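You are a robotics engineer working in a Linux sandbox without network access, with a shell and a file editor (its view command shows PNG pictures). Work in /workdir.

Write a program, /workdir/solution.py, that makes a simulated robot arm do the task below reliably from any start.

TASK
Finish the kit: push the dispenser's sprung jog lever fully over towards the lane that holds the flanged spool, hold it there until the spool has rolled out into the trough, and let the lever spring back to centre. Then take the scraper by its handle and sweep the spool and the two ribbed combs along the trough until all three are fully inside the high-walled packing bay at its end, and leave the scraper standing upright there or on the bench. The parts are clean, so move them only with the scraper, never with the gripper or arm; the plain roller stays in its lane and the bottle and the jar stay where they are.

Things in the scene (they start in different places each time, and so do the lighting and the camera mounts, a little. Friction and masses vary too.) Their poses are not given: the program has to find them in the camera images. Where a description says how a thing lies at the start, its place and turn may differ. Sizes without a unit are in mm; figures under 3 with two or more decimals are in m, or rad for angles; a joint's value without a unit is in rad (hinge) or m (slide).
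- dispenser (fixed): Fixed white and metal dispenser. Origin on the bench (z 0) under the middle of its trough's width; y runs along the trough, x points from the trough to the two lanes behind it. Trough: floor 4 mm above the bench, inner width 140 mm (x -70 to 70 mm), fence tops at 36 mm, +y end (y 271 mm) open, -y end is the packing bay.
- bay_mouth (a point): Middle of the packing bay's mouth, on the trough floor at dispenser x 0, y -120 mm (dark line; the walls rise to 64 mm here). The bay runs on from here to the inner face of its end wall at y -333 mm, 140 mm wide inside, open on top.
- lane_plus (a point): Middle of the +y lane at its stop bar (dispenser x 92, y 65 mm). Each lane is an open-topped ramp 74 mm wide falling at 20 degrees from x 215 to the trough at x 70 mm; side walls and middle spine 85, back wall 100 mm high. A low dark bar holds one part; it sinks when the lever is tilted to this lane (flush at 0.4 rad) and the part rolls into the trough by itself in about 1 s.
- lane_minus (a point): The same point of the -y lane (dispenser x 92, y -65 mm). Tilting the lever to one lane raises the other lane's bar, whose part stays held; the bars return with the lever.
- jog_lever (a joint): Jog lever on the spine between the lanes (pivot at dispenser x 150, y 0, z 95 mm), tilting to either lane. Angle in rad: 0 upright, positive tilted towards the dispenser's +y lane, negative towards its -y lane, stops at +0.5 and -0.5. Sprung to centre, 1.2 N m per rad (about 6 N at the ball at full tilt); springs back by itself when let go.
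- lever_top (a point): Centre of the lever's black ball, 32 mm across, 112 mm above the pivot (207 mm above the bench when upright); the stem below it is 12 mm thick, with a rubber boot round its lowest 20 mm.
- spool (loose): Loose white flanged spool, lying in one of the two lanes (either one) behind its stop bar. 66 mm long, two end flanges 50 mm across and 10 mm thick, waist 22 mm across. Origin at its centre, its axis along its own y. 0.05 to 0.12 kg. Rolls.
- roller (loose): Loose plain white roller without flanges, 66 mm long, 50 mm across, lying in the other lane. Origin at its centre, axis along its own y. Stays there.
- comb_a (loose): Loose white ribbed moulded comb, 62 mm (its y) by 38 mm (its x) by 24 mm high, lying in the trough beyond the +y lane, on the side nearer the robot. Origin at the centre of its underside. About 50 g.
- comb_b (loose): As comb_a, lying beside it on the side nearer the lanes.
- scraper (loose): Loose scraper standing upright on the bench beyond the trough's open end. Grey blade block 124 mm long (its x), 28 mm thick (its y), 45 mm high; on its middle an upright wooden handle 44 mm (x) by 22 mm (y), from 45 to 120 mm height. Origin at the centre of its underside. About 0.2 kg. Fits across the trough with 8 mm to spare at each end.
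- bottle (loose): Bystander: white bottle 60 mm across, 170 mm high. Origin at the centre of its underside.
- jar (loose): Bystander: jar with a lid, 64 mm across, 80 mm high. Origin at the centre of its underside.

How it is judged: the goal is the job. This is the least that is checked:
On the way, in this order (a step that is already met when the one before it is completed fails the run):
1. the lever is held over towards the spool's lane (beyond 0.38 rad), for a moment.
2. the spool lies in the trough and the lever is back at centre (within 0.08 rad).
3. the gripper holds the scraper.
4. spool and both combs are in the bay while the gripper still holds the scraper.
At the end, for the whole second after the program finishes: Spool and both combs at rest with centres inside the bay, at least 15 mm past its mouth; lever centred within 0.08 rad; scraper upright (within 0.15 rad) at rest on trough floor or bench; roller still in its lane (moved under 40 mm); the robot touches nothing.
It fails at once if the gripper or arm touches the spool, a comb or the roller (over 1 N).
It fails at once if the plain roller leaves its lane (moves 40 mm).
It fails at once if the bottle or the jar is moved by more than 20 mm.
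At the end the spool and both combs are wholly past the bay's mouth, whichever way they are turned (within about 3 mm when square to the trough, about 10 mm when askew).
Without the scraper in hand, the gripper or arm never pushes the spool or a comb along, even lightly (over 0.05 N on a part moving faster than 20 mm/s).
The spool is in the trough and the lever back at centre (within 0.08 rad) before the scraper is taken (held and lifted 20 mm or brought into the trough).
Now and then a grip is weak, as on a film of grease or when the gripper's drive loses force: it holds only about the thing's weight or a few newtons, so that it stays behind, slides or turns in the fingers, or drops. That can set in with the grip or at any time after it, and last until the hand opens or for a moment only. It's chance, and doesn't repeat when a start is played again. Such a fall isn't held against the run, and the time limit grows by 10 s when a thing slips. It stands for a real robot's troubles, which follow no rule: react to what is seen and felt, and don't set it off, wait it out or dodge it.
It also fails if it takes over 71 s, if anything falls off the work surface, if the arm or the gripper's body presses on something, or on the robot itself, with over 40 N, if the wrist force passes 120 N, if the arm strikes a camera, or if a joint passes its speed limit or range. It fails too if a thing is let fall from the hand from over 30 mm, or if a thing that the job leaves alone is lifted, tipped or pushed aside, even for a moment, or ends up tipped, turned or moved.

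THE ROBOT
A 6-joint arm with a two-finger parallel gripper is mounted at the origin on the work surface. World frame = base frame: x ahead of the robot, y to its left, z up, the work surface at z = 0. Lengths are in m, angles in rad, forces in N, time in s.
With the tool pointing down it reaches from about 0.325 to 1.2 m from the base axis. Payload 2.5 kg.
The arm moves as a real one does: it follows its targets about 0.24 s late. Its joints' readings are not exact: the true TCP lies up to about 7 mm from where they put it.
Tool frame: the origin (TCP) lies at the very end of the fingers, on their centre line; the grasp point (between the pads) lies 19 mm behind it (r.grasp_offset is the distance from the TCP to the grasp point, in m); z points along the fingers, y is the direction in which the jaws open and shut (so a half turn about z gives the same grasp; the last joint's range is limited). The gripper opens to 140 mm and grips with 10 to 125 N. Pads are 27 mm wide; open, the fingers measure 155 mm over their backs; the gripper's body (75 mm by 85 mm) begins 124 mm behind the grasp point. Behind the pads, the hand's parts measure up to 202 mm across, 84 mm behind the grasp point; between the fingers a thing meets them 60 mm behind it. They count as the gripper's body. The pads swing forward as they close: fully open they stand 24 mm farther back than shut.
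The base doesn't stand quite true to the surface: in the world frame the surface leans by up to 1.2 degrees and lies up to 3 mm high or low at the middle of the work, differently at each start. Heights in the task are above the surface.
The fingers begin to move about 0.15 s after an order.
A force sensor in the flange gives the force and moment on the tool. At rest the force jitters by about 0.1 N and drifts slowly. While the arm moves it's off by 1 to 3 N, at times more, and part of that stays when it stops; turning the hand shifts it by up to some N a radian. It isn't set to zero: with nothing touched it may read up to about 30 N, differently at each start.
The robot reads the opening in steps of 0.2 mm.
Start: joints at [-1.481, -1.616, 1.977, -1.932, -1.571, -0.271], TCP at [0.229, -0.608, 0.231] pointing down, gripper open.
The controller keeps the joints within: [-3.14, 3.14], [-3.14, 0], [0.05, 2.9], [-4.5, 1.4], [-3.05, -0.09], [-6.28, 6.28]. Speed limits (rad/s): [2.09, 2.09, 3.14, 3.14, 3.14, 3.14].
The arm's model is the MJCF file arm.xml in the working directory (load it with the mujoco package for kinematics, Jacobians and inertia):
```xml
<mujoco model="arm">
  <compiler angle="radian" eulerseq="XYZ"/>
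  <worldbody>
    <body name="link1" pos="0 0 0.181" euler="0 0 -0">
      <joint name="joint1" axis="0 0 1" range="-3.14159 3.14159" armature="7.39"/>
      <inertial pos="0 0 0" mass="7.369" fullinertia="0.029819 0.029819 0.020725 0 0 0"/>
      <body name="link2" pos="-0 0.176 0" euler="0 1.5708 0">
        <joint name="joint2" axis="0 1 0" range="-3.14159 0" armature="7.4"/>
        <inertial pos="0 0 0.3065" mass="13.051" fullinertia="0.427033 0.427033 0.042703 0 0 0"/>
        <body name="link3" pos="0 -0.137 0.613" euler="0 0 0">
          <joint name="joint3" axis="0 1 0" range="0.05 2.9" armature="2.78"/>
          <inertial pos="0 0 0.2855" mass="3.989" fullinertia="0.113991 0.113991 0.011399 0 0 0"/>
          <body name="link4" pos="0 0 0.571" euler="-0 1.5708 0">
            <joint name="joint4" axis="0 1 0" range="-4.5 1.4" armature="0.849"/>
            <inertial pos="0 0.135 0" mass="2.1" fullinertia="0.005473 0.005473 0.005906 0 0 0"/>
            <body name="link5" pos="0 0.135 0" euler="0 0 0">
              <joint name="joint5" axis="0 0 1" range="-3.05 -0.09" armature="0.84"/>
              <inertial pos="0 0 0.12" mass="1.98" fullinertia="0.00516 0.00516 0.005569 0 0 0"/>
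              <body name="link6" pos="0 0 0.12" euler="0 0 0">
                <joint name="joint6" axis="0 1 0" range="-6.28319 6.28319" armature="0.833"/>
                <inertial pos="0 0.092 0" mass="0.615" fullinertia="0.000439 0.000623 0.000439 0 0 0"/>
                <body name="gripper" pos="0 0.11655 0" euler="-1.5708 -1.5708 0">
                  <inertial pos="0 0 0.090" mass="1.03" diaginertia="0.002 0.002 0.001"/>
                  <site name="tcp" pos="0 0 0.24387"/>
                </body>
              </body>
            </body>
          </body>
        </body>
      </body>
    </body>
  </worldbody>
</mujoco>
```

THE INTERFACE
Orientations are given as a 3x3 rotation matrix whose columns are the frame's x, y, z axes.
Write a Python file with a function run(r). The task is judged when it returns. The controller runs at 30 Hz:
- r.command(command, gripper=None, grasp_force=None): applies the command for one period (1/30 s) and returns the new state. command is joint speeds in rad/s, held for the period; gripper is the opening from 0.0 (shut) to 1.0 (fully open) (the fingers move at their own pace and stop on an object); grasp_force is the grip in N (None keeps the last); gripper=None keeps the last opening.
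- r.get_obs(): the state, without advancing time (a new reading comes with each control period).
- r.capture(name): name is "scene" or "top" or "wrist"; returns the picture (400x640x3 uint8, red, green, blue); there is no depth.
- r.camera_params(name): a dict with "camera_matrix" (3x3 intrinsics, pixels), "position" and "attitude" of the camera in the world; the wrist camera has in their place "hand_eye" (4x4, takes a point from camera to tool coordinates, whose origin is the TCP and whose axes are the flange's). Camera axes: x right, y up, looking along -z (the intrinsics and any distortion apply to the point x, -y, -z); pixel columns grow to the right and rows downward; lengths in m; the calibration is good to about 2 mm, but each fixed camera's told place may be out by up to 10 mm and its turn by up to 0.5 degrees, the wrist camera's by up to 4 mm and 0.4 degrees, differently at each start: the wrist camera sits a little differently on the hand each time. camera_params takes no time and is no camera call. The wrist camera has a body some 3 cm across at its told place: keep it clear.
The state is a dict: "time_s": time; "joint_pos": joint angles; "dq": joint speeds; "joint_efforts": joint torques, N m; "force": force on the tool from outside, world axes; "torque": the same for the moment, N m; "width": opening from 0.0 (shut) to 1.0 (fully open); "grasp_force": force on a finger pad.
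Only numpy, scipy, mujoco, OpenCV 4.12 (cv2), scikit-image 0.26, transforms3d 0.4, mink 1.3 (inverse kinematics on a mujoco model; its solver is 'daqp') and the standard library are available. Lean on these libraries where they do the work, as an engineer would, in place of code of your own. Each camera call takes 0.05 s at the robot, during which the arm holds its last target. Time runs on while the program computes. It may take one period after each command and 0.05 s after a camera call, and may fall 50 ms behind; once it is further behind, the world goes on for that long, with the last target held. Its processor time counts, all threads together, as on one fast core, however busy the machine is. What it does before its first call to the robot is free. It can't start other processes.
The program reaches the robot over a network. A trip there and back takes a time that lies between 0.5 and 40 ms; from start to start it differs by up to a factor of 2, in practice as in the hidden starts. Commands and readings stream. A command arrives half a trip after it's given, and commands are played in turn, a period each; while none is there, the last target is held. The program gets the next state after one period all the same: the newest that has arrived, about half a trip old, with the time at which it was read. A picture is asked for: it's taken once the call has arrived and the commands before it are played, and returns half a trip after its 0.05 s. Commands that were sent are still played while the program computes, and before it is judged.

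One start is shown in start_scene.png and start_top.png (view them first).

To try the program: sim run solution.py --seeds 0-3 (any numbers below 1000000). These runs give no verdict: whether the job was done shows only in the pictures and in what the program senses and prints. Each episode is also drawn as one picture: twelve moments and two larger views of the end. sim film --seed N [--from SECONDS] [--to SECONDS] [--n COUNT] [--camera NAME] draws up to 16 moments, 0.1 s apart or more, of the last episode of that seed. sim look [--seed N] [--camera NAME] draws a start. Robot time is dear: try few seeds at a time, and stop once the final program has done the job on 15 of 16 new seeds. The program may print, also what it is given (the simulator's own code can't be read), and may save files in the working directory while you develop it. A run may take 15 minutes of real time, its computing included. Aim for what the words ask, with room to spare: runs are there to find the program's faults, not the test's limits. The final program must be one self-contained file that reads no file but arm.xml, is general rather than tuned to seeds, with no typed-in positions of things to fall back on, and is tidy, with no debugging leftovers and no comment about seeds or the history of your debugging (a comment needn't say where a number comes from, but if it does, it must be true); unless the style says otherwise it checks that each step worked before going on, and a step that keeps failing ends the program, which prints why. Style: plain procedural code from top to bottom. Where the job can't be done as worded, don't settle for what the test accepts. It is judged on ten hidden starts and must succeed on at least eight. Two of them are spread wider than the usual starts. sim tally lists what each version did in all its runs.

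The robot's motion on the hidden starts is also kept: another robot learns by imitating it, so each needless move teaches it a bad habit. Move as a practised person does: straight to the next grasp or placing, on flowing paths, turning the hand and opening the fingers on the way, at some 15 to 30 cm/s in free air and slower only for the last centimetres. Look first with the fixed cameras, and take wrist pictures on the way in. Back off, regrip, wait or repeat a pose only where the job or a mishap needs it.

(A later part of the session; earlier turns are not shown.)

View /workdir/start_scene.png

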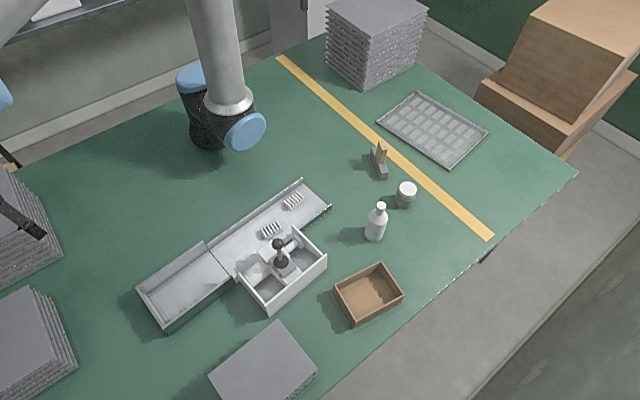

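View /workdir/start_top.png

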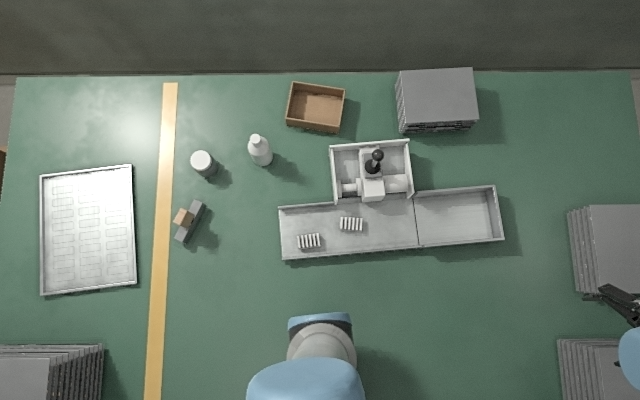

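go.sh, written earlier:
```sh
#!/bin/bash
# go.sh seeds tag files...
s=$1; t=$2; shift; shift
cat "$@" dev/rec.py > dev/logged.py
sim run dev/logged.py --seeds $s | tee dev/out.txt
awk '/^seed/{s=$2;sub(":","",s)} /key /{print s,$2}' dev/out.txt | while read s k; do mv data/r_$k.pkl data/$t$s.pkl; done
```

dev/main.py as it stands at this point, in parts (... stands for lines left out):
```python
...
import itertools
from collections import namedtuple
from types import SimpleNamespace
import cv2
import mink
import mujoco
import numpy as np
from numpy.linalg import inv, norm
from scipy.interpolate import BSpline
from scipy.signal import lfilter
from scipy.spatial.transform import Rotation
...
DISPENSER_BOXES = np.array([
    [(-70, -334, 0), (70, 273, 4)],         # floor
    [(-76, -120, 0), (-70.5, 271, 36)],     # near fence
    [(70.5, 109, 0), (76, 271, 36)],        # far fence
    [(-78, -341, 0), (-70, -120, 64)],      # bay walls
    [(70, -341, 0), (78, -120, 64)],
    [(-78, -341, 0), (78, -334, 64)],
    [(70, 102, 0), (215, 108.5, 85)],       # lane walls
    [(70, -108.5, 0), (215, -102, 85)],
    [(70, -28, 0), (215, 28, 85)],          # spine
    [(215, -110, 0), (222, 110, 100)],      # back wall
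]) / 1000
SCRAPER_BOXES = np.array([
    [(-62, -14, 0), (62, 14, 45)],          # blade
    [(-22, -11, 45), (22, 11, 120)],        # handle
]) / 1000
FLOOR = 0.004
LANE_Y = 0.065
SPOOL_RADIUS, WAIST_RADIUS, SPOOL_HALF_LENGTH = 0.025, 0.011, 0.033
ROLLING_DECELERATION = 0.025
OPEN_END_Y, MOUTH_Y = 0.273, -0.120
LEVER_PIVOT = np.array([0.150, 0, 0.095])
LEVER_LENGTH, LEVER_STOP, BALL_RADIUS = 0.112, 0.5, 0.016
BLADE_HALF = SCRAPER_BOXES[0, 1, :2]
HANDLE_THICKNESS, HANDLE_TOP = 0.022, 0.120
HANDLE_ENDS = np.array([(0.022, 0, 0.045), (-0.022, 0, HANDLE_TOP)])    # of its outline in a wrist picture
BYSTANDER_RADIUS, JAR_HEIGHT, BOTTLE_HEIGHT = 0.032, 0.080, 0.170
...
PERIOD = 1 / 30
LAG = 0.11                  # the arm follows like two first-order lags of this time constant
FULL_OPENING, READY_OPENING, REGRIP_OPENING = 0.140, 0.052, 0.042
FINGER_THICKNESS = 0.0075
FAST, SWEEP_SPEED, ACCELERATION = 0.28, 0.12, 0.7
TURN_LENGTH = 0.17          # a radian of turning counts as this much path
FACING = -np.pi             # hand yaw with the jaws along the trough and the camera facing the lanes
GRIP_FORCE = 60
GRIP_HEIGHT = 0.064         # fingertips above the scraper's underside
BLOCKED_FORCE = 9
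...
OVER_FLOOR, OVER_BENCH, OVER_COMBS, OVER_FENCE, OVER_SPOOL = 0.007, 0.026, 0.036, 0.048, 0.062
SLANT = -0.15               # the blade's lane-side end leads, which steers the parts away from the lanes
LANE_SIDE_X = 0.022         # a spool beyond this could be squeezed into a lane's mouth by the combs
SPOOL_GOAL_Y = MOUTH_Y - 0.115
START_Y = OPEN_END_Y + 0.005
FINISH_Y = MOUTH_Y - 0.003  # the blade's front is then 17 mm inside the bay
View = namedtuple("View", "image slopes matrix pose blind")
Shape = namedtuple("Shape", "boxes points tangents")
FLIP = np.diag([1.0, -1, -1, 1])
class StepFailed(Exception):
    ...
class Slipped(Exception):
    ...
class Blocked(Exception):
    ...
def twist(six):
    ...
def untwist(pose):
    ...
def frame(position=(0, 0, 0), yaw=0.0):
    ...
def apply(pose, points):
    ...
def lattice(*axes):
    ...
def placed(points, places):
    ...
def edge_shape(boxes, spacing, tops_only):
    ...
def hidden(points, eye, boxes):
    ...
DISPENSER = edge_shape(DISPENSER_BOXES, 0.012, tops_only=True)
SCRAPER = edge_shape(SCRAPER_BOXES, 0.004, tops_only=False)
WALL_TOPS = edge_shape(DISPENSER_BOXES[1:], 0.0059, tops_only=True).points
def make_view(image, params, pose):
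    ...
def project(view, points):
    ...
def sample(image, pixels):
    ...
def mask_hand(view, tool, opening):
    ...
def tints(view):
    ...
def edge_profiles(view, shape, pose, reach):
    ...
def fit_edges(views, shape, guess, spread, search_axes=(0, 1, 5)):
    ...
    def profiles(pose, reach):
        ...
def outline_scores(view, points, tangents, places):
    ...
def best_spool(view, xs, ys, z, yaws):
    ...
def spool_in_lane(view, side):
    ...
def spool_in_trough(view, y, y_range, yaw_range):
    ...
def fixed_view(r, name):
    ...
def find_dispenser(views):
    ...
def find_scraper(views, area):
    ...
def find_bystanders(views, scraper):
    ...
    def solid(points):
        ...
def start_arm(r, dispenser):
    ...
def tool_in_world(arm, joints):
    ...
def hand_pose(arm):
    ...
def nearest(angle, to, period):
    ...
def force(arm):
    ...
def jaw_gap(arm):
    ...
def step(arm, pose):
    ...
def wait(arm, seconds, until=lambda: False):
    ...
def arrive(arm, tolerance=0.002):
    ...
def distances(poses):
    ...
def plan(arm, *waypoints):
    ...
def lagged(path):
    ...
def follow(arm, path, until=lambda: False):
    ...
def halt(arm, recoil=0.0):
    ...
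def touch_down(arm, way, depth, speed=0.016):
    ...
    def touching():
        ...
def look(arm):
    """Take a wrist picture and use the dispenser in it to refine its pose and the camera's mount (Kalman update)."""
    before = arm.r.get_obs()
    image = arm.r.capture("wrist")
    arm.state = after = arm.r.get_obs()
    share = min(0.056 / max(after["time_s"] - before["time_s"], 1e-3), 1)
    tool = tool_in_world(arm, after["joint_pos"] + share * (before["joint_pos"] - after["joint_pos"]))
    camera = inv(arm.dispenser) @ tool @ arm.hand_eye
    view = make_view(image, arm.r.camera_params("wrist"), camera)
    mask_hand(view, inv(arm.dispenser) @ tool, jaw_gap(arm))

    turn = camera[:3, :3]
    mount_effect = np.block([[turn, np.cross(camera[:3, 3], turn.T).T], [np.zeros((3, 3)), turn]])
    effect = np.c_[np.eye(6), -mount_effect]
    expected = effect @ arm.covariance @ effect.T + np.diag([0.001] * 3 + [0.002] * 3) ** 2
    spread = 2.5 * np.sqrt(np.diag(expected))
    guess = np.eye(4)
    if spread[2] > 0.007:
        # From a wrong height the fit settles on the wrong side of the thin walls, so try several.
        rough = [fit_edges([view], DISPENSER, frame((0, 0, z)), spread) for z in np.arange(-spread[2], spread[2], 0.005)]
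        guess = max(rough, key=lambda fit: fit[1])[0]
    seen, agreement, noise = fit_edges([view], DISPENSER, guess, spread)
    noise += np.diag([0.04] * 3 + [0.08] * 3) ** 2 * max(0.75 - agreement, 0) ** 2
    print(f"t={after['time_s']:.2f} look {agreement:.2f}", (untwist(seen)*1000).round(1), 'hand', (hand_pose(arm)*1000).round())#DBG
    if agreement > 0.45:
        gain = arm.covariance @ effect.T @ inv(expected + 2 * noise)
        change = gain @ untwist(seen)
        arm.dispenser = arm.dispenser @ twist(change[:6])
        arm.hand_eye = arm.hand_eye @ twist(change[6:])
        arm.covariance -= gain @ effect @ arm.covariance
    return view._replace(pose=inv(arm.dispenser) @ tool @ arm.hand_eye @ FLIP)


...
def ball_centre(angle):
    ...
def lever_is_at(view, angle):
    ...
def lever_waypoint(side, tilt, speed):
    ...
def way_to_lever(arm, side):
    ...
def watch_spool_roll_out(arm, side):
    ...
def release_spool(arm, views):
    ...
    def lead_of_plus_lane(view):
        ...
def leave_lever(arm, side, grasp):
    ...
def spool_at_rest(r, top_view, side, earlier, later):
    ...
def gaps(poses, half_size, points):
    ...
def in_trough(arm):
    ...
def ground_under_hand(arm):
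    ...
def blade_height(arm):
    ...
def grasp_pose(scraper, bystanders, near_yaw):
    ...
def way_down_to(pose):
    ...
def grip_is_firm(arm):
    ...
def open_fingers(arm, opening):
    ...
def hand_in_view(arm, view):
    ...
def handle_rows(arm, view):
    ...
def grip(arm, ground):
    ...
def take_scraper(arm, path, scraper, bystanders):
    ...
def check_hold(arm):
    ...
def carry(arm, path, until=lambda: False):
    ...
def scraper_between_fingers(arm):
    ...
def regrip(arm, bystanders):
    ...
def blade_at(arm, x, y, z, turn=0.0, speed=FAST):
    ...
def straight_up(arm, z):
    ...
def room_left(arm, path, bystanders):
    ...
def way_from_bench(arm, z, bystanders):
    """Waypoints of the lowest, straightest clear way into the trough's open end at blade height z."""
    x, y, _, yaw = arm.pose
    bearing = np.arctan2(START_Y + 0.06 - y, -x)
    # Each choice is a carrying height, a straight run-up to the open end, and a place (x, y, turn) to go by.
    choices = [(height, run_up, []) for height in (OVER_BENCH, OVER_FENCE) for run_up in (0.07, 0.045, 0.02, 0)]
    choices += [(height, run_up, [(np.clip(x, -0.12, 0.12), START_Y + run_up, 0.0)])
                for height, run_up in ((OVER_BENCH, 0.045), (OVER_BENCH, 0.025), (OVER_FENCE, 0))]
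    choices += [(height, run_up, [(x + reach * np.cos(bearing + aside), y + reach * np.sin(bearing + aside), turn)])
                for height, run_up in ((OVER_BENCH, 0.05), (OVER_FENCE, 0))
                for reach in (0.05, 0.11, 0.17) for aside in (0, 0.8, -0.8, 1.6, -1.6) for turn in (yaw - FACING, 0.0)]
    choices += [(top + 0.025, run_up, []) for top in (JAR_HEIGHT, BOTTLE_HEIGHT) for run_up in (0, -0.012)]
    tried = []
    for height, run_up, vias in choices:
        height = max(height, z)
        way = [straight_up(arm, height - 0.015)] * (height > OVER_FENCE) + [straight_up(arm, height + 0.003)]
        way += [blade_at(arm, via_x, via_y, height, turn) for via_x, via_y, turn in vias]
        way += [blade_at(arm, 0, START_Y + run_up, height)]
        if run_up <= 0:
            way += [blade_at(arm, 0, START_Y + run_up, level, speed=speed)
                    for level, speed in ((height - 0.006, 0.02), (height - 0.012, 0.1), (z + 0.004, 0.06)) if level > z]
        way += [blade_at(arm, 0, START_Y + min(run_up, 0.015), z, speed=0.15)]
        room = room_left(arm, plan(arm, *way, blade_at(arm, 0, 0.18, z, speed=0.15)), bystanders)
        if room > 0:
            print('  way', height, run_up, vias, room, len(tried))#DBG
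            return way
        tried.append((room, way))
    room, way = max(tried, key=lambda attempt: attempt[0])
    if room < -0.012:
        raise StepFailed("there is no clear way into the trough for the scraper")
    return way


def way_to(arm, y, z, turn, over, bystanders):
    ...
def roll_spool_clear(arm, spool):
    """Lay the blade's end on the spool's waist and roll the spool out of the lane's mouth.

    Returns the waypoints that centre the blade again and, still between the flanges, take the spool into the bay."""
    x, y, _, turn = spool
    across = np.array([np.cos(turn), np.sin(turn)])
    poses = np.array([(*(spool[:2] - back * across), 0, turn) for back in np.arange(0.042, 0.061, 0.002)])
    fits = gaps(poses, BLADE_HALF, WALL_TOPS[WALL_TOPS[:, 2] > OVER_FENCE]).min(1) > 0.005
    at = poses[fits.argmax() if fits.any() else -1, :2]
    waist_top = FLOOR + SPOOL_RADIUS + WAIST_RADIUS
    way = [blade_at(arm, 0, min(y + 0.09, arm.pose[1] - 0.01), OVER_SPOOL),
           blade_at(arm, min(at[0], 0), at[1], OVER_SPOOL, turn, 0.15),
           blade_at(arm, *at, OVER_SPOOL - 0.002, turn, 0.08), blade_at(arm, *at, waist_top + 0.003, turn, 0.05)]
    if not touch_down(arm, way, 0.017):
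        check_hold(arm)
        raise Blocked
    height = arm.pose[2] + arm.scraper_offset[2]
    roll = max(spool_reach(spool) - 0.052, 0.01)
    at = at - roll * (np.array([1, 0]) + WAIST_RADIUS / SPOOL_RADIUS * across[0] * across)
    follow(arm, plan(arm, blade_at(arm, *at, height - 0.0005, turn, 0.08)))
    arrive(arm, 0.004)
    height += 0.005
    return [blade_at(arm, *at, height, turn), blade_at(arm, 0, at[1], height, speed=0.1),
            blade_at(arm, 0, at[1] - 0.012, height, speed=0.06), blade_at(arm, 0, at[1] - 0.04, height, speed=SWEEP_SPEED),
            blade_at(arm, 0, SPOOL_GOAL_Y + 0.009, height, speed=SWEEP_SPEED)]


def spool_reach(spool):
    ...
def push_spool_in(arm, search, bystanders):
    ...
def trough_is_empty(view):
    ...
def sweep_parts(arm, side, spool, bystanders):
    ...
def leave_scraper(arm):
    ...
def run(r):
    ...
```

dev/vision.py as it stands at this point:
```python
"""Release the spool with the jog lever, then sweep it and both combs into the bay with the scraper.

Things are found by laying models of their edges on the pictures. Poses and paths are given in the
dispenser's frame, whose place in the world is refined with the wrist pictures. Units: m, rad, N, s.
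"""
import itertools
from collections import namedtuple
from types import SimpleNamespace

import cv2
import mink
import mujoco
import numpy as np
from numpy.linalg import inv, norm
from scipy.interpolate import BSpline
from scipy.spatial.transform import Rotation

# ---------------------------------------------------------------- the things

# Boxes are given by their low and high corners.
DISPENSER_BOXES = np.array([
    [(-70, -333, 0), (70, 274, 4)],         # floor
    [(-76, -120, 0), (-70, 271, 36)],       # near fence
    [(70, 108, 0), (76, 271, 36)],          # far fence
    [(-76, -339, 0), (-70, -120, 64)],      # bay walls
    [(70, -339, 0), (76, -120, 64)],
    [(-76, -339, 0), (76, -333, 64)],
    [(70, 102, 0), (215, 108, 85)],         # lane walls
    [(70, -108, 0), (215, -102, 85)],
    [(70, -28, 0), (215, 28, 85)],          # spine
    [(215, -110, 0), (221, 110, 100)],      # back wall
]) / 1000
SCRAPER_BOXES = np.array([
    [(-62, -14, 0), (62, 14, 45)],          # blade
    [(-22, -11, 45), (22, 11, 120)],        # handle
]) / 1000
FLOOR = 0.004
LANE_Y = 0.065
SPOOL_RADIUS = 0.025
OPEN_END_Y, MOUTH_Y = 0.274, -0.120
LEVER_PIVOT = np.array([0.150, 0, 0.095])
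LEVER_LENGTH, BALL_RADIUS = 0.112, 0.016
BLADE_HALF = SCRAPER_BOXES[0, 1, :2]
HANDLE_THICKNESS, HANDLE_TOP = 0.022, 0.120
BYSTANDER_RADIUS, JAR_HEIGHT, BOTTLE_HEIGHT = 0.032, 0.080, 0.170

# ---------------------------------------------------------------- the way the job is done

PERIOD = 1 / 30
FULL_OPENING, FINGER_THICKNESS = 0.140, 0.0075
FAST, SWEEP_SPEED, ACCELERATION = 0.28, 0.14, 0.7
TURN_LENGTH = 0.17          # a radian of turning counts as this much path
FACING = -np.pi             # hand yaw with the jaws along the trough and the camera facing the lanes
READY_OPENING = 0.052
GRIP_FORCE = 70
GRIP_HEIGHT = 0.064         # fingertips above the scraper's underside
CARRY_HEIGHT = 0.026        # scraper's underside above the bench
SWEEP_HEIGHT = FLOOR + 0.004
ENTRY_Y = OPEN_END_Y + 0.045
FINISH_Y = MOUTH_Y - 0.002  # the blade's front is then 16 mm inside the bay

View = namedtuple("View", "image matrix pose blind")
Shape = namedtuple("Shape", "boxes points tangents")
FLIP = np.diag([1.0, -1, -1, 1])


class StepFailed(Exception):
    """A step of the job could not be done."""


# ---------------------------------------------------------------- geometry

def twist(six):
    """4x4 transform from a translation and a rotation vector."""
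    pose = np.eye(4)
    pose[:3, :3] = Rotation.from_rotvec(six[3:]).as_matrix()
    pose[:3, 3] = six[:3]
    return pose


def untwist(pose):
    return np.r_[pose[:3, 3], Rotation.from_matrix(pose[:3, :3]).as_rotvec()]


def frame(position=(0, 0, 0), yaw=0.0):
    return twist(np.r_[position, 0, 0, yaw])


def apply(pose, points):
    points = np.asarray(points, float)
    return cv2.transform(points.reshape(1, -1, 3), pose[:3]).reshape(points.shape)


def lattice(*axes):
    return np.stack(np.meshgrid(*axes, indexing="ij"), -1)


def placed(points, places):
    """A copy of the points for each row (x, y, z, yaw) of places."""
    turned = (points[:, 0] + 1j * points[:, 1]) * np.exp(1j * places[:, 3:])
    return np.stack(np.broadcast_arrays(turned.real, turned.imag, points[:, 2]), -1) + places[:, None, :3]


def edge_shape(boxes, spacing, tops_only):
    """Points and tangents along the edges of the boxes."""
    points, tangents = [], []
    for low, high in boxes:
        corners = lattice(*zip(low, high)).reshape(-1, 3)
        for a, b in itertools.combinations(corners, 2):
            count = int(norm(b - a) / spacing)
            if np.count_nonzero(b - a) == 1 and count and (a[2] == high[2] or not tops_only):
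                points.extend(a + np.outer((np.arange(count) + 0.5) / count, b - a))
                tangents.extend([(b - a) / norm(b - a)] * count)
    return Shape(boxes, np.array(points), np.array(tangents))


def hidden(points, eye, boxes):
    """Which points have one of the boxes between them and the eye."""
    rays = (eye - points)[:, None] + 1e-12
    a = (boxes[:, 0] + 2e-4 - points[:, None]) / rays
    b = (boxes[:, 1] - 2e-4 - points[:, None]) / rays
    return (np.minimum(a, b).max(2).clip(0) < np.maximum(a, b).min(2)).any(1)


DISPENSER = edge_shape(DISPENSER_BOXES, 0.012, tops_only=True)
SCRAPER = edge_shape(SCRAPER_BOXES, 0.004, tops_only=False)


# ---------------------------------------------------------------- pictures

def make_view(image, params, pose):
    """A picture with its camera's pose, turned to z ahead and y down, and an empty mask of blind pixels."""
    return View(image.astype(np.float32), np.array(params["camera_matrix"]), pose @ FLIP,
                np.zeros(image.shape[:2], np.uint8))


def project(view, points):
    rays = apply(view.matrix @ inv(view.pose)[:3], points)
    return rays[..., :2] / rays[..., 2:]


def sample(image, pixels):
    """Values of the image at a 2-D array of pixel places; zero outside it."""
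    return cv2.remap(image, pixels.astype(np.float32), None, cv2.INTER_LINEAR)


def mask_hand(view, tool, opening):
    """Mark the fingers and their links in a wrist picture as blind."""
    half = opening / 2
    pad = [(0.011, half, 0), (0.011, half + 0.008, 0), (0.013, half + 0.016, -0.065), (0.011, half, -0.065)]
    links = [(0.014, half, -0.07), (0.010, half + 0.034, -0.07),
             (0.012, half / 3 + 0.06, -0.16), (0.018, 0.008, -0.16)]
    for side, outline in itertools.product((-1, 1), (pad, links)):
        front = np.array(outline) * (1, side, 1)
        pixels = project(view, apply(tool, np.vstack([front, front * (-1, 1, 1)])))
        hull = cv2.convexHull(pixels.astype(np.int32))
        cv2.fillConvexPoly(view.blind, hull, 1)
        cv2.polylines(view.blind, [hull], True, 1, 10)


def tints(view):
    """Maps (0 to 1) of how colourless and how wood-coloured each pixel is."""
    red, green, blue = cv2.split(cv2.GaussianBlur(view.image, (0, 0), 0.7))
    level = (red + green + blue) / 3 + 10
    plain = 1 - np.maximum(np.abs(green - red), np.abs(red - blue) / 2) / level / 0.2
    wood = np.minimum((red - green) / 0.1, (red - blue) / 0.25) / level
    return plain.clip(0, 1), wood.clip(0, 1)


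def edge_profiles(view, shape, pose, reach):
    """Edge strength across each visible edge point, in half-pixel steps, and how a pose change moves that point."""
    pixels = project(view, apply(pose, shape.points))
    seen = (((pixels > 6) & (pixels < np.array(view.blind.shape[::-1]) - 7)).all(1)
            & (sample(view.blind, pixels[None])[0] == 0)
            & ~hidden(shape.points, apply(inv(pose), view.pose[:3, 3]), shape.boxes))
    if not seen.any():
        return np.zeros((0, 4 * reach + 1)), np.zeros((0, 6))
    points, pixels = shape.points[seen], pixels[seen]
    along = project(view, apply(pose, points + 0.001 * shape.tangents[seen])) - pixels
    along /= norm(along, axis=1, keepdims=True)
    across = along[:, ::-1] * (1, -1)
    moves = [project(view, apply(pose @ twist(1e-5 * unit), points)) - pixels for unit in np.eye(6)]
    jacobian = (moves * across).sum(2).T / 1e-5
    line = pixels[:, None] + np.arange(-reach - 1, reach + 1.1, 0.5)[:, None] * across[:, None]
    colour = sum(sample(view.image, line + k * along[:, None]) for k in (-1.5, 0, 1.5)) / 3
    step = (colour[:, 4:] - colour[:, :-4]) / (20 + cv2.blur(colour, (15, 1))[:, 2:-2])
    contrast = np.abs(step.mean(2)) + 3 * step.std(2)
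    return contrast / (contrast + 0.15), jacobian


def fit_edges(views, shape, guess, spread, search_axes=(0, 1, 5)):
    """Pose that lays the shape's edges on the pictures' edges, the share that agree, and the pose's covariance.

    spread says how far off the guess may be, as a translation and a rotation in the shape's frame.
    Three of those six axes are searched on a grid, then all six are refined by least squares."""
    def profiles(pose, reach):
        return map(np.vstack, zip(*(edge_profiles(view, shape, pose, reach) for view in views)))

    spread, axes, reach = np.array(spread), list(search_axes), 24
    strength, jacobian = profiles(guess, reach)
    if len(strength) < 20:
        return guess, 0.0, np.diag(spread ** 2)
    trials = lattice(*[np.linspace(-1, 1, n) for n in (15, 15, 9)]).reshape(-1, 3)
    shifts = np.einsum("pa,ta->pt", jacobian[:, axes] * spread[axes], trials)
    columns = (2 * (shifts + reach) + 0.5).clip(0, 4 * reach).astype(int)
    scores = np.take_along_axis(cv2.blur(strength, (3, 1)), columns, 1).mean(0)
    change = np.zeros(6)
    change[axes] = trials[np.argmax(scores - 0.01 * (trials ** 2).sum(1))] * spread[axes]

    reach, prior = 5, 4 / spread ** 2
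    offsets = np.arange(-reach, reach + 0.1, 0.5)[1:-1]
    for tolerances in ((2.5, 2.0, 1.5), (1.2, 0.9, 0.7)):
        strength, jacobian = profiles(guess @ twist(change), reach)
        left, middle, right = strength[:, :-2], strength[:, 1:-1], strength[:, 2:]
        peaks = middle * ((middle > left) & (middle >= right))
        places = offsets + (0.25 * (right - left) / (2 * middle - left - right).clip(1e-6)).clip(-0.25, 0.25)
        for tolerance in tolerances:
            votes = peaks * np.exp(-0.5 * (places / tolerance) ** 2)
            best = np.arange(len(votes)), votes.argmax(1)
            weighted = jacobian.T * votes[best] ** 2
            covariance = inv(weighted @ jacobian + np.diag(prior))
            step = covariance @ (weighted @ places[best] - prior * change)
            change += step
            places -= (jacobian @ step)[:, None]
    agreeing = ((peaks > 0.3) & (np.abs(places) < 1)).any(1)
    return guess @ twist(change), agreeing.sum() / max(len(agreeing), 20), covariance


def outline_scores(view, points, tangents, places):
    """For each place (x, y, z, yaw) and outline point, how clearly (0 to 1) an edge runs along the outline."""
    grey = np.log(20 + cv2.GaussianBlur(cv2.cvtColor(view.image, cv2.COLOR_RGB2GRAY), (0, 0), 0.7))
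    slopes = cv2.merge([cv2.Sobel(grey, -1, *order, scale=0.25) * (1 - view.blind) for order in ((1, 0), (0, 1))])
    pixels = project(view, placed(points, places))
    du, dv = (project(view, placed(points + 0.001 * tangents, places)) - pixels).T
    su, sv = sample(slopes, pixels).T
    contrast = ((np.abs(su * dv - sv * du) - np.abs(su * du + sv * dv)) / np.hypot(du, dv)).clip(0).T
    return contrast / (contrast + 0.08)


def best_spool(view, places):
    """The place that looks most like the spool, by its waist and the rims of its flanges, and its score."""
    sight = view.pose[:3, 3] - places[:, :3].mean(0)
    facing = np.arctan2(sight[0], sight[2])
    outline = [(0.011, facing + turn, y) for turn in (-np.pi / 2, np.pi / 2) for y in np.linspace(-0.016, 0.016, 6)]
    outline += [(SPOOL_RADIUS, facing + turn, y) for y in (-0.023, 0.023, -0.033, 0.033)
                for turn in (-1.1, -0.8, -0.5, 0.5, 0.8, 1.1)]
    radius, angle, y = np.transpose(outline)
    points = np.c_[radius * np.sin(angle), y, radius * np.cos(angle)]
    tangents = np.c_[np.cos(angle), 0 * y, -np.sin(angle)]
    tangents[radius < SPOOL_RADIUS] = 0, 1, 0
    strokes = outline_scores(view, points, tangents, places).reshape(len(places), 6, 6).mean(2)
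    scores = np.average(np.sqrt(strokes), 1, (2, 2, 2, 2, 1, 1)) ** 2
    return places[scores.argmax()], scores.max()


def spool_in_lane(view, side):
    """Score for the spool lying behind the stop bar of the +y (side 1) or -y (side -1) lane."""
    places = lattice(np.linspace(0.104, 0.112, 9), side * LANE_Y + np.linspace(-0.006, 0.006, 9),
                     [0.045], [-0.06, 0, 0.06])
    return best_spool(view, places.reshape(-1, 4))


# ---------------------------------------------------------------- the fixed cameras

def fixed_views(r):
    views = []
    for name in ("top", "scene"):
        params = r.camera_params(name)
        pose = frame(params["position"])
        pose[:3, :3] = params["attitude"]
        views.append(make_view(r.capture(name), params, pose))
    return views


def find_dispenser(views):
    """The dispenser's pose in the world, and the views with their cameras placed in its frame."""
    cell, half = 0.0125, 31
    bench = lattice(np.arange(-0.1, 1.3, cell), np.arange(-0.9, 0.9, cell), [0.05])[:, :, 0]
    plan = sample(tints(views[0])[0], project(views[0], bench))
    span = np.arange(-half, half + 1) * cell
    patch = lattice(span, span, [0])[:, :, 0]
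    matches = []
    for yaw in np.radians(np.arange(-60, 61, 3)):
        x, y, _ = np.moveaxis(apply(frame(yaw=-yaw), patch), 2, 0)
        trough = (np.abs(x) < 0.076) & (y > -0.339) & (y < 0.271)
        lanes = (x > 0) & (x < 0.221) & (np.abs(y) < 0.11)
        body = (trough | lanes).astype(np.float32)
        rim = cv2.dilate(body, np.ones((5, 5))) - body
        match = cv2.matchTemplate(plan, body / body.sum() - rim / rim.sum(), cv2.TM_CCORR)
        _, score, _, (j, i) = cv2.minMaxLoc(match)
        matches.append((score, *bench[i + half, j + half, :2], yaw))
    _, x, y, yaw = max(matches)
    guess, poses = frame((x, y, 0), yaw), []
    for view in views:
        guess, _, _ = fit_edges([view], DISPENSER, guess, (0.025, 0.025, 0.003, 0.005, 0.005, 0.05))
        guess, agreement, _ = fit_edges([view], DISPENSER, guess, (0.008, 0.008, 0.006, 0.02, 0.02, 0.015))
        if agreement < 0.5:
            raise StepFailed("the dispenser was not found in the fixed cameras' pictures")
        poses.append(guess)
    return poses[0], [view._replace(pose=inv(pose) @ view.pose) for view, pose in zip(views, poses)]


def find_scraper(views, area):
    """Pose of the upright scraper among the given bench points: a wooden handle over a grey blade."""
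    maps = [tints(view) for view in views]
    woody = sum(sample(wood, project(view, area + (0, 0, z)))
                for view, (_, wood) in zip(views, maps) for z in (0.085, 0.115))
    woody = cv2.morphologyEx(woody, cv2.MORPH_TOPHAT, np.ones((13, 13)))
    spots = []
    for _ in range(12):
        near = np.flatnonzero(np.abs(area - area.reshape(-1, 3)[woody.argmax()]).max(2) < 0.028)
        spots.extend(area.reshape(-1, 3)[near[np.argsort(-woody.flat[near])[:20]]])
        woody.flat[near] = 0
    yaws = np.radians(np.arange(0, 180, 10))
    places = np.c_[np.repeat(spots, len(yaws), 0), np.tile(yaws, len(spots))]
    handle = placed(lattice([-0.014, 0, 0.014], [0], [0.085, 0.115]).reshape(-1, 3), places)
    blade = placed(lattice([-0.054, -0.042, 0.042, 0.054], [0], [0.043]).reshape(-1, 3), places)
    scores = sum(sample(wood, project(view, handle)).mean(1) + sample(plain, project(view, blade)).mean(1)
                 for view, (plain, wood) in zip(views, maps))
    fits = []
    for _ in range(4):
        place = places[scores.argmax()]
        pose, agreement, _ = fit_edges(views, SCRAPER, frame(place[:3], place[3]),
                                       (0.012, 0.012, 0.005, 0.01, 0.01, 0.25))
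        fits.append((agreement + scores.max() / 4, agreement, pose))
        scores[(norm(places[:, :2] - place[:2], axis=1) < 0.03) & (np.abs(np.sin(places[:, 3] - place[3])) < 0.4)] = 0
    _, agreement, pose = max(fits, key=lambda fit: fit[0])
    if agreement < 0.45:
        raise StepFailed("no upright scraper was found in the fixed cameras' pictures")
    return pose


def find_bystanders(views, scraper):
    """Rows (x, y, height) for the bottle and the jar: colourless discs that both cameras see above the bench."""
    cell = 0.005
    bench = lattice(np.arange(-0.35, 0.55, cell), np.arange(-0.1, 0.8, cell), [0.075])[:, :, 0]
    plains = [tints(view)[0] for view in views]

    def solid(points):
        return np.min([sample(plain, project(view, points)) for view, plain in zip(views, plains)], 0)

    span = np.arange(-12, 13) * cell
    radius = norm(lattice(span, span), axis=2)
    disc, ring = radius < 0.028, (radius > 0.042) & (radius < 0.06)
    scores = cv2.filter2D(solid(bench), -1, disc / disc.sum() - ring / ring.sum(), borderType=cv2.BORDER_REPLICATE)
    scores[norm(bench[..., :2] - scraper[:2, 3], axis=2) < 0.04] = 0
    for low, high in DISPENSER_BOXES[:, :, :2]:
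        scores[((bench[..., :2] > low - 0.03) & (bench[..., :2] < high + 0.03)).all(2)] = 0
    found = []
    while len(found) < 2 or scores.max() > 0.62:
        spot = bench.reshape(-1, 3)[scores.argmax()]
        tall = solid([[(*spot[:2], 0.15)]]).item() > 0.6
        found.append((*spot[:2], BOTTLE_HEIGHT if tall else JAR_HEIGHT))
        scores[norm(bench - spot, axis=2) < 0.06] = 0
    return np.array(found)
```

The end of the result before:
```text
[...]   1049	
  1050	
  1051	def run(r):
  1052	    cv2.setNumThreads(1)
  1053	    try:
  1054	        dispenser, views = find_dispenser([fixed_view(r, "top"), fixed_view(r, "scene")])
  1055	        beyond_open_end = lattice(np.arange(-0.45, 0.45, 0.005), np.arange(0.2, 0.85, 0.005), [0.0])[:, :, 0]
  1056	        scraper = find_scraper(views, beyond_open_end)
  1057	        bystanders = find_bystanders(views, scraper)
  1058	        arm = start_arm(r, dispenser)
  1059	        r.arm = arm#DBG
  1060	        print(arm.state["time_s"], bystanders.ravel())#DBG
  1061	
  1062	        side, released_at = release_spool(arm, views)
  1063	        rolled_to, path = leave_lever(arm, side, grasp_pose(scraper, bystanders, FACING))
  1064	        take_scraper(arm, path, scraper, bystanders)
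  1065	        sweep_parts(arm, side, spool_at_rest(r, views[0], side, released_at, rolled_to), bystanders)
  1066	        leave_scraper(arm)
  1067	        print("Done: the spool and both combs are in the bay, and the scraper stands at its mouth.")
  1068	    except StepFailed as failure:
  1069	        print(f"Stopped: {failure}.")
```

```bash
cd /workdir; sed -n 278,298p dev/main.py; cat dev/ed.py; cat dev/t15.py; cat dev/go.sh; cat dev/t14.py
```

```text
            scores *= 1 - edges[:, 6:].max(1) ** 2
        found.append((places[scores.argmax()], scores.max()))
    return max(found, key=lambda candidate: candidate[1])


def spool_in_lane(view, side):
    """Score for the spool lying behind the stop bar of the +y (side 1) or -y (side -1) lane."""
    ys = side * LANE_Y + np.linspace(-0.006, 0.006, 9)
    return best_spool(view, np.linspace(0.104, 0.112, 9), ys, 0.045, (-0.06, 0, 0.06))[1]


def spool_in_trough(view, y, y_range, yaw_range):
    """Place (x, y, z, yaw) of the spool on the trough's floor near y, or None if it is not seen there."""
    height = FLOOR + SPOOL_RADIUS
    (x, y, _, yaw), _ = best_spool(view, np.arange(-0.045, 0.068, 0.003), y + np.arange(-y_range, y_range, 0.003),
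                                   height, np.arange(-yaw_range, yaw_range + 0.01, 0.2))
    nearby = np.linspace(-0.003, 0.003, 7)
    place, score = best_spool(view, x + nearby, y + nearby, height, yaw + np.array([-0.08, 0, 0.08]))
    print('  spool', place, round(score, 2))#DBG
    return place if score > 0.31 else None

s=open('dev/main.py').read()
def cut(a,b,new):
    global s
    i=s.index(a);j=s.index(b,i) if b else len(s);s=s[:i]+new+s[j:]
def rep(a,b):
    global s
    assert s.count(a)==1,(s.count(a),a);s=s.replace(a,b)
def save(): open('dev/main.py','w').write(s)
exec(open('dev/main.py').read().replace("print('  way', height, run_up, vias, room, len(tried))","W.append(len(tried))"));exec(open('dev/util.py').read())
from collections import Counter
g=np.random.default_rng(1);C=Counter();ims=[];worst=[]
for k in range(500):
    D=frame((g.uniform(.41,.59),g.uniform(-.23,.06),0),g.uniform(-.2,.2));Di=inv(D)
    S=apply(Di,(g.uniform(.33,.62),g.uniform(.24,.49),0));B=np.array([(*apply(Di,(g.uniform(.58,.7),g.uniform(.26,.4),0))[:2],.08),(*apply(Di,(g.uniform(.65,.78),g.uniform(.1,.25),0))[:2],.17)])
    p=np.array([S[0],S[1],.064,FACING+g.uniform(-1.57,1.57)])
    if gaps(p[None],BLADE_HALF,B).min()<.047 or gaps(p[None],BLADE_HALF,DISPENSER.points).min()<.02 or (abs(p[0])<.08 and p[1]<.28) or norm(DISPENSER.points[:,None,:2]-B[:,:2],axis=2).min()<.047 or (abs(B[:,0])<.08)[B[:,1]<.28].any(): continue
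    arm=SimpleNamespace(pose=p,velocity=np.zeros(4),scraper_offset=np.array([0,0,-.064]));W=[];t=time.time()
    try: way=way_from_bench(arm,OVER_FLOOR,B)
    except StepFailed: C['fail']+=1;print('fail',p*1e3,B.ravel()*1e3);continue
    n=W[0] if W else 99;C[n]+=1
    P=lagged(plan(arm,*way,blade_at(arm,0,way[-1][1]-.06,OVER_FLOOR,SLANT,SWEEP_SPEED),blade_at(arm,0,-.07,OVER_FLOOR,SLANT,SWEEP_SPEED)))
    low=P[:,2]-.064<.04;i=np.argmax((P[:,1]<.265)&(abs(P[:,0])<.02));worst.append((gaps(P[low],BLADE_HALF,WALL_TOPS).min(),P[i,2]-.064,i/30,time.time()-t))
    if n>0 and len(ims)<24:
        im=np.full((450,400,3),255,np.uint8);f=lambda q:np.int32(np.c_[(q[:,1]-.17)*1e3,(q[:,0]+.25)*1e3])
        for q in f(WALL_TOPS):cv2.circle(im,tuple(map(int,q)),2,(0,0,0),-1)
        for q in f(B):cv2.circle(im,tuple(map(int,q)),32,(0,140,0),2)
        for q,z in zip(placed(np.array([(-62,-14,0),(62,-14,0),(62,14,0),(-62,14,0)])/1e3,P[::4]),P[::4,2]):cv2.polylines(im,[f(q)],True,(255,0,0) if z<.1 else (0,0,255))
        cv2.putText(im,f'{n} {i/30:.1f}s z{P[i,2]*1e3-64:.0f}',(5,20),0,.6,(0,0,0));ims.append(im)
print(sorted(C.items(),key=str));print(np.percentile(worst,[0,5,50,95,100],axis=0)*[1e3,1e3,1,1e3]);cv2.imwrite('dev/m.png',cv2.resize(mont(ims,6),None,fx=.75,fy=.75,interpolation=cv2.INTER_AREA))
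#!/bin/bash
# go.sh seeds tag files...
s=$1; t=$2; shift; shift
cat "$@" dev/rec.py > dev/logged.py
sim run dev/logged.py --seeds $s | tee dev/out.txt
awk '/^seed/{s=$2;sub(":","",s)} /key /{print s,$2}' dev/out.txt | while read s k; do mv data/r_$k.pkl data/$t$s.pkl; done
exec(open('dev/replay.py').read())
for n in sys.argv[1:]:
    d,arm,V,est=replay(n);o=[]
    for i,v in V.items():
        if i>2 and i<15:
            p,s=best_spool(v,np.arange(-.045,.068,.003),np.arange(-.1,.1,.003),.029,np.arange(-1.6,1.6,.2));o.append(f"{i}:({p[0]*1e3:.0f},{p[1]*1e3:.0f}){s:.2f}")
    print(n,*o,[(round(float(spool_in_lane(V[i],1)),2),round(float(spool_in_lane(V[i],-1)),2)) for i in range(4)],lever_angle(V[3]).round(2),lever_angle(V[4]).round(2))
```

```bash
cd /workdir; export OMP_NUM_THREADS=1; timeout 600 python dev/t15.py | tail -8; cat > dev/e.py <<'EOF'
exec(open('dev/ed.py').read())
rep('''                for height, run_up in ((OVER_BENCH, 0.045), (OVER_BENCH, 0.025), (OVER_FENCE, 0))]
''','''                for height, run_up in ((OVER_BENCH, 0.045), (OVER_BENCH, 0.025), (OVER_FENCE, 0), (OVER_FENCE, -0.01))]
''')
rep('''        way += [blade_at(arm, via_x, via_y, height, turn) for via_x, via_y, turn in vias]
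''','''        way += [blade_at(arm, via_x, max(via_y, min(y, START_Y) - 0.02), height, turn) for via_x, via_y, turn in vias]
''')
cut('''    height = FLOOR + SPOOL_RADIUS
    (x, y, _, yaw)''',"    print('  spool', place",'''    height, nearby = FLOOR + SPOOL_RADIUS, np.linspace(-0.003, 0.003, 7)
    xs, ys = np.arange(-0.045, 0.068, 0.003), y + np.arange(-y_range, y_range, 0.003)
    yaws = np.arange(-yaw_range, yaw_range + 0.01, 0.2)
    rough = [best_spool(view, xs, ys, height, some)[0] for some in np.array_split(yaws, 1 + len(yaws) // 8)]
    fine = [best_spool(view, at[0] + nearby, at[1] + nearby, height, at[3] + np.array([-0.08, 0, 0.08])) for at in rough]
    place, score = max(fine, key=lambda candidate: candidate[1])
''')
rep("no upright scraper was found in the fixed cameras' pictures","no upright scraper was found")
save()
EOF
python dev/e.py; timeout 600 python dev/t15.py | tail -8
```

```text
fail [ -127.7   527.9    64.  -3682.6] [ -5.5 466.1  80.   18.3 347.  170. ]
[('fail', 1), (0, 267), (1, 10), (11, 2), (15, 8), (2, 3), (25, 7), (29, 2), (35, 2), (4, 1), (41, 1), (55, 1), (61, 1), (70, 1), (71, 6), (72, 2), (73, 1), (74, 1), (8, 3), (9, 2), (99, 1)]
[[  5.1   7.8   1.2   2.7]
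 [  6.6   7.8   1.3   2.9]
 [  6.6   7.9   1.7   3.9]
 [  6.6   8.4   2.4  52.6]
 [  6.6  14.1   5.2 158.8]]
fail [ -127.7   527.9    64.  -3682.6] [ -5.5 466.1  80.   18.3 347.  170. ]
[('fail', 1), (0, 267), (1, 10), (12, 2), (16, 8), (2, 3), (26, 7), (30, 2), (36, 2), (4, 1), (42, 1), (56, 1), (62, 1), (71, 1), (72, 6), (73, 2), (74, 1), (75, 1), (8, 3), (9, 2), (99, 1)]
[[  5.1   7.8   1.2   2.7]
 [  6.6   7.8   1.3   2.9]
 [  6.6   7.9   1.7   4.4]
 [  6.6   8.4   2.4  63.5]
 [  6.6  14.1   5.2 207.3]]
```

```bash
cd /workdir; export OMP_NUM_THREADS=1; cat dev/replay.py dev/rec.py; ls data | tr '\n' ' '; cat > dev/t16.py <<'EOF'
exec(open('dev/main.py').read())
for yaw in np.arange(-1.5,1.6,.3):
    arm=SimpleNamespace(pose=np.array([-.106,.35,.064,FACING+yaw]),velocity=np.zeros(4),scraper_offset=np.array([0,0,-.064]))
    w=way_from_bench(arm,OVER_FLOOR,np.array([(.05,.34,.08),(.25,.25,.17)]))
EOF
python dev/t16.py
```

```text
exec('\n'.join(l for l in open('dev/main.py').read().split('\n') if '#DBG' not in l));exec(open('dev/util.py').read())
class Fake:
    def __init__(s,d): s.d=d;s.i=0;s.o=d['pics'][0]['before']
    def get_obs(s): return s.o
    def camera_params(s,n): return s.d['cams'][n]
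    def capture(s,n): p=s.d['pics'][s.i];s.i+=1;s.o=p['after'];return p['img']
def replay(n):
    d=load(n);r=Fake(d);D,V=find_dispenser([fixed_view(r,'top'),fixed_view(r,'scene')]);arm=start_arm(r,D);out={0:V[0],1:V[1]};est={}
    for i,p in enumerate(d['pics']):
        if i<2: continue
        r.i=i;r.o=p['before'];out[i]=look(arm) if p['name']=='wrist' else fixed_view(r,'top')._replace(pose=V[0].pose);est[i]=arm.dispenser,arm.hand_eye
    return d,arm,out,est

import pickle as _pk, hashlib as _hl, traceback as _tb
class _Rec:
    def __init__(s,r): s.r=r; s.log=[]; s.pics=[]; s.grasp_offset=r.grasp_offset
    def command(s,c,gripper=None,grasp_force=None):
        o=s.r.command(c,gripper=gripper,grasp_force=grasp_force); s.log.append((np.array(c),gripper,o,(s.arm.pose.copy(),s.arm.work_frame.copy()) if hasattr(s,"arm") else None)); return o
    def get_obs(s): return s.r.get_obs()
    def camera_params(s,n): return s.r.camera_params(n)
    def capture(s,n):
        a=s.r.get_obs(); im=s.r.capture(n); s.pics.append(dict(name=n,img=im,before=a,after=s.r.get_obs(),n=len(s.log),est=(s.arm.dispenser.copy(),s.arm.hand_eye.copy()) if hasattr(s,"arm") else None)); return im
_run=run; np.set_printoptions(precision=3,suppress=True,linewidth=170)
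def run(r):
    R=_Rec(r);cams={n:r.camera_params(n) for n in('top','scene','wrist')}
    try: _run(R)
    except BaseException: print(_tb.format_exc()[-900:])
    k=_hl.md5(np.array(cams['top']['position']).tobytes()).hexdigest()[:6]
    print('key',k)
    _pk.dump(dict(log=R.log,pics=R.pics,cams=cams),open(f'data/r_{k}.pkl','wb'))
a11.pkl a2.pkl a3.pkl a6.pkl a8.pkl b0.pkl b10.pkl b2.pkl b4.pkl b6.pkl c1.pkl c2.pkl c5.pkl c9.pkl jam10.pkl jam4.pkl ls7.pkl ls8.pkl probe0.pkl slow0.pkl slow3.pkl st20.pkl st21.pkl st22.pkl st23.pkl start0.pkl start1.pkl start10.pkl start11.pkl start2.pkl start3.pkl start4.pkl start5.pkl start6.pkl start7.pkl start8.pkl start9.pkl   way 0.048 0 [(np.float64(-0.05631735158425215), np.float64(0.3443755492359531), np.float64(-1.5))] 0.0010154697405890716 42
  way 0.048 0 [(np.float64(-0.05631735158425215), np.float64(0.3443755492359531), np.float64(-1.2000000000000002))] 0.00024100723123160906 42
  way 0.048 0 [(np.float64(-0.0020296983821632975), np.float64(0.21550027367501423), np.float64(-0.9000000000000004))] 0.0018360370502408952 66
  way 0.048 0 [(np.float64(-0.0020296983821632975), np.float64(0.21550027367501423), np.float64(-0.5999999999999996))] 0.00292236632664009 66
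  way 0.048 0 [(np.float64(-0.0020296983821632975), np.float64(0.21550027367501423), np.float64(-0.2999999999999998))] 0.0024871571763597404 66
  way 0.10500000000000001 0 [] 0.0023654871371956345 72
  way 0.10500000000000001 0 [] 0.002230612958248451 72
  way 0.10500000000000001 0 [] 0.0020953107960913608 72
  way 0.10500000000000001 0 [] 0.0019708359704209335 72
  way 0.10500000000000001 0 [] 0.0022451892359591826 72
  way 0.10500000000000001 0 [] 0.0020073813889096553 72
```

```bash
cd /workdir; export OMP_NUM_THREADS=1; cat > dev/e.py <<'EOF'
exec(open('dev/ed.py').read())
rep(''', (OVER_FENCE, 0), (OVER_FENCE, -0.01))]''',''', (OVER_FENCE, 0))]''')
rep('''    fine = [best_spool(view, at[0] + nearby, at[1] + nearby, height, at[3] + np.array([-0.08, 0, 0.08])) for at in rough]
''','''    fine = [best_spool(view, at[0] + nearby, at[1] + nearby, height, at[3] + np.array([-0.08, 0, 0.08]))
            for at in rough]
''')
rep('''        rough = [fit_edges([view], DISPENSER, frame((0, 0, z)), spread) for z in np.arange(-spread[2], spread[2], 0.005)]
''','''        heights = np.arange(-spread[2], spread[2], 0.005)
        rough = [fit_edges([view], DISPENSER, frame((0, 0, z)), spread) for z in heights]
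''')
rep('''            blade_at(arm, 0, at[1] - 0.012, height, speed=0.06), blade_at(arm, 0, at[1] - 0.04, height, speed=SWEEP_SPEED),
''','''            blade_at(arm, 0, at[1] - 0.012, height, speed=0.06),
            blade_at(arm, 0, at[1] - 0.04, height, speed=SWEEP_SPEED),
''')
save()
EOF
python dev/e.py; grep -v '#DBG' dev/main.py > solution.py; python -m py_compile solution.py; awk 'length>120{print FILENAME": "FNR}' solution.py; python -m pyflakes solution.py 2>&1 | head; wc -l solution.py; time sim run solution.py --seeds 100-103
```

```text
1055 solution.py
seed 100: ran (22.41 s, 0.99 s of it while the program computed)
  peaks (forces smoothed over 0.04 s; joint_speed as a share of its limit): {'wrist_N': 24.21, 'joint_speed': 0.48}
  printed:
    Done: the spool and both combs are in the bay, and the scraper stands at its mouth.
seed 101: ran (18.85 s, 1.07 s of it while the program computed)
  peaks (forces smoothed over 0.04 s; joint_speed as a share of its limit): {'wrist_N': 23.88, 'joint_speed': 0.45}
  printed:
    Done: the spool and both combs are in the bay, and the scraper stands at its mouth.
seed 102: ran (19.99 s, 1.53 s of it while the program computed)
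  peaks (forces smoothed over 0.04 s; joint_speed as a share of its limit): {'wrist_N': 27.47, 'joint_speed': 0.46}
  printed:
    Done: the spool and both combs are in the bay, and the scraper stands at its mouth.
seed 103: ran (21.98 s, 1.13 s of it while the program computed)
  peaks (forces smoothed over 0.04 s; joint_speed as a share of its limit): {'wrist_N': 23.65, 'joint_speed': 0.44}
  printed:
    The scraper slipped; taking it again.
    Done: the spool and both combs are in the bay, and the scraper stands at its mouth.
seed 100 drawn, picture: /workdir/pics/film_47_100.png
seed 101 drawn, picture: /workdir/pics/film_47_101.png
seed 102 drawn, picture: /workdir/pics/film_47_102.png
seed 103 drawn, picture: /workdir/pics/film_47_103.png
4 run

real	1m4.390s
user	0m0.031s
sys	0m0.011s
```

View /workdir/pics/film_47_103.png

```bash
cd /workdir; python -c "
import cv2;print(cv2.imread('pics/film_47_103.png').shape)"; sim film --seed 103 --from 21.8 --to 21.9 --n 1 --camera wrist; sim film --help
```

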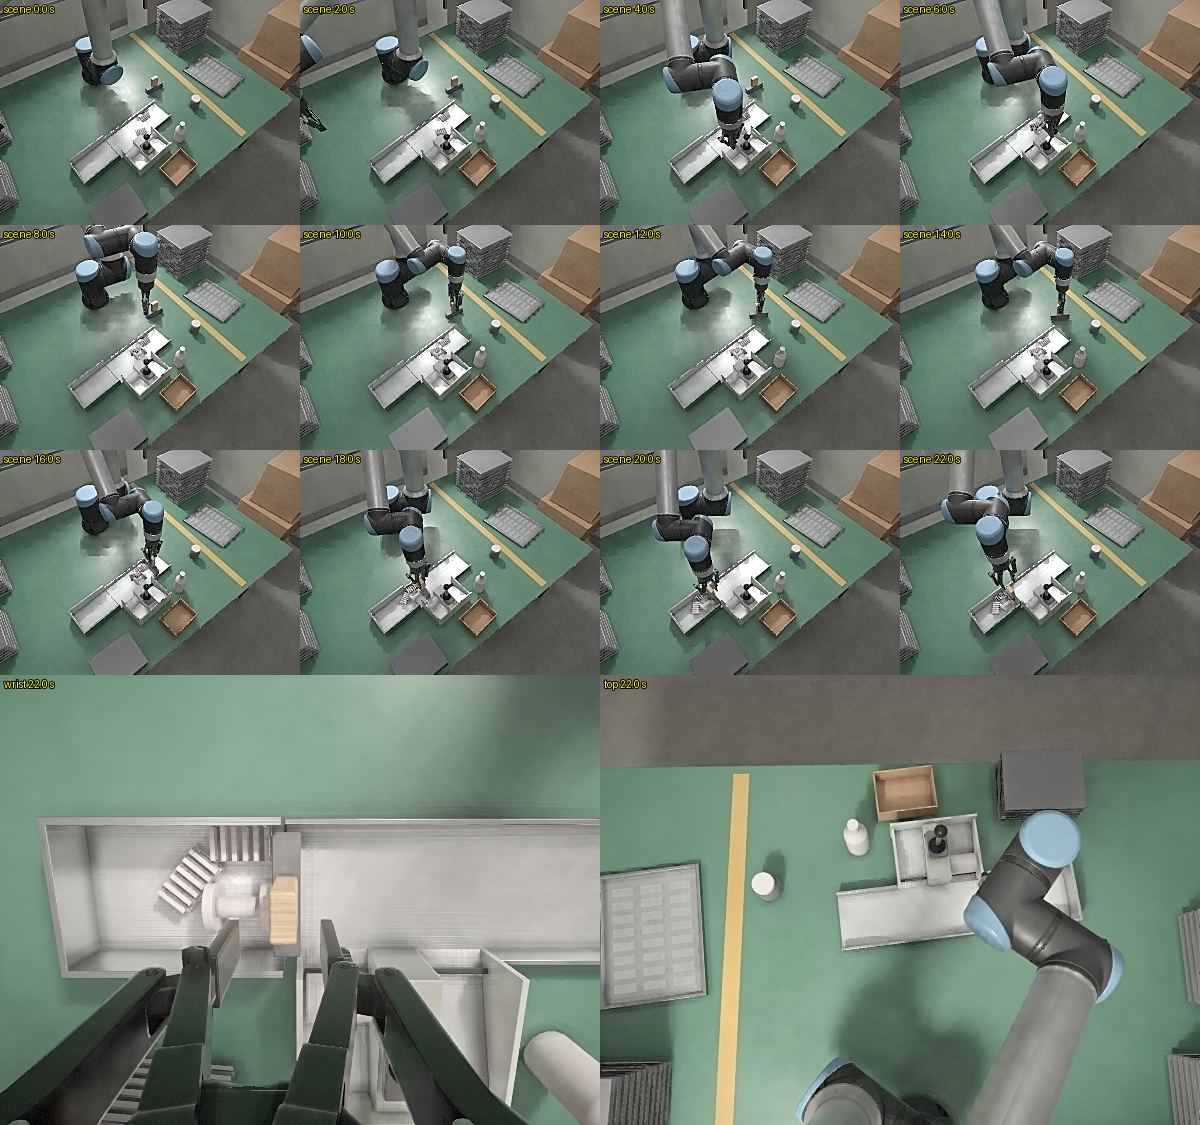

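```text
(1125, 1200, 3)
picture: /workdir/pics/part_2_103.png
usage: sim film [-h] [--seed SEED] [--from START] [--to STOP] [--n N]
                [--camera CAMERA]

options:
  -h, --help       show this help message and exit
  --seed SEED
  --from START
  --to STOP
  --n N
  --camera CAMERA
```

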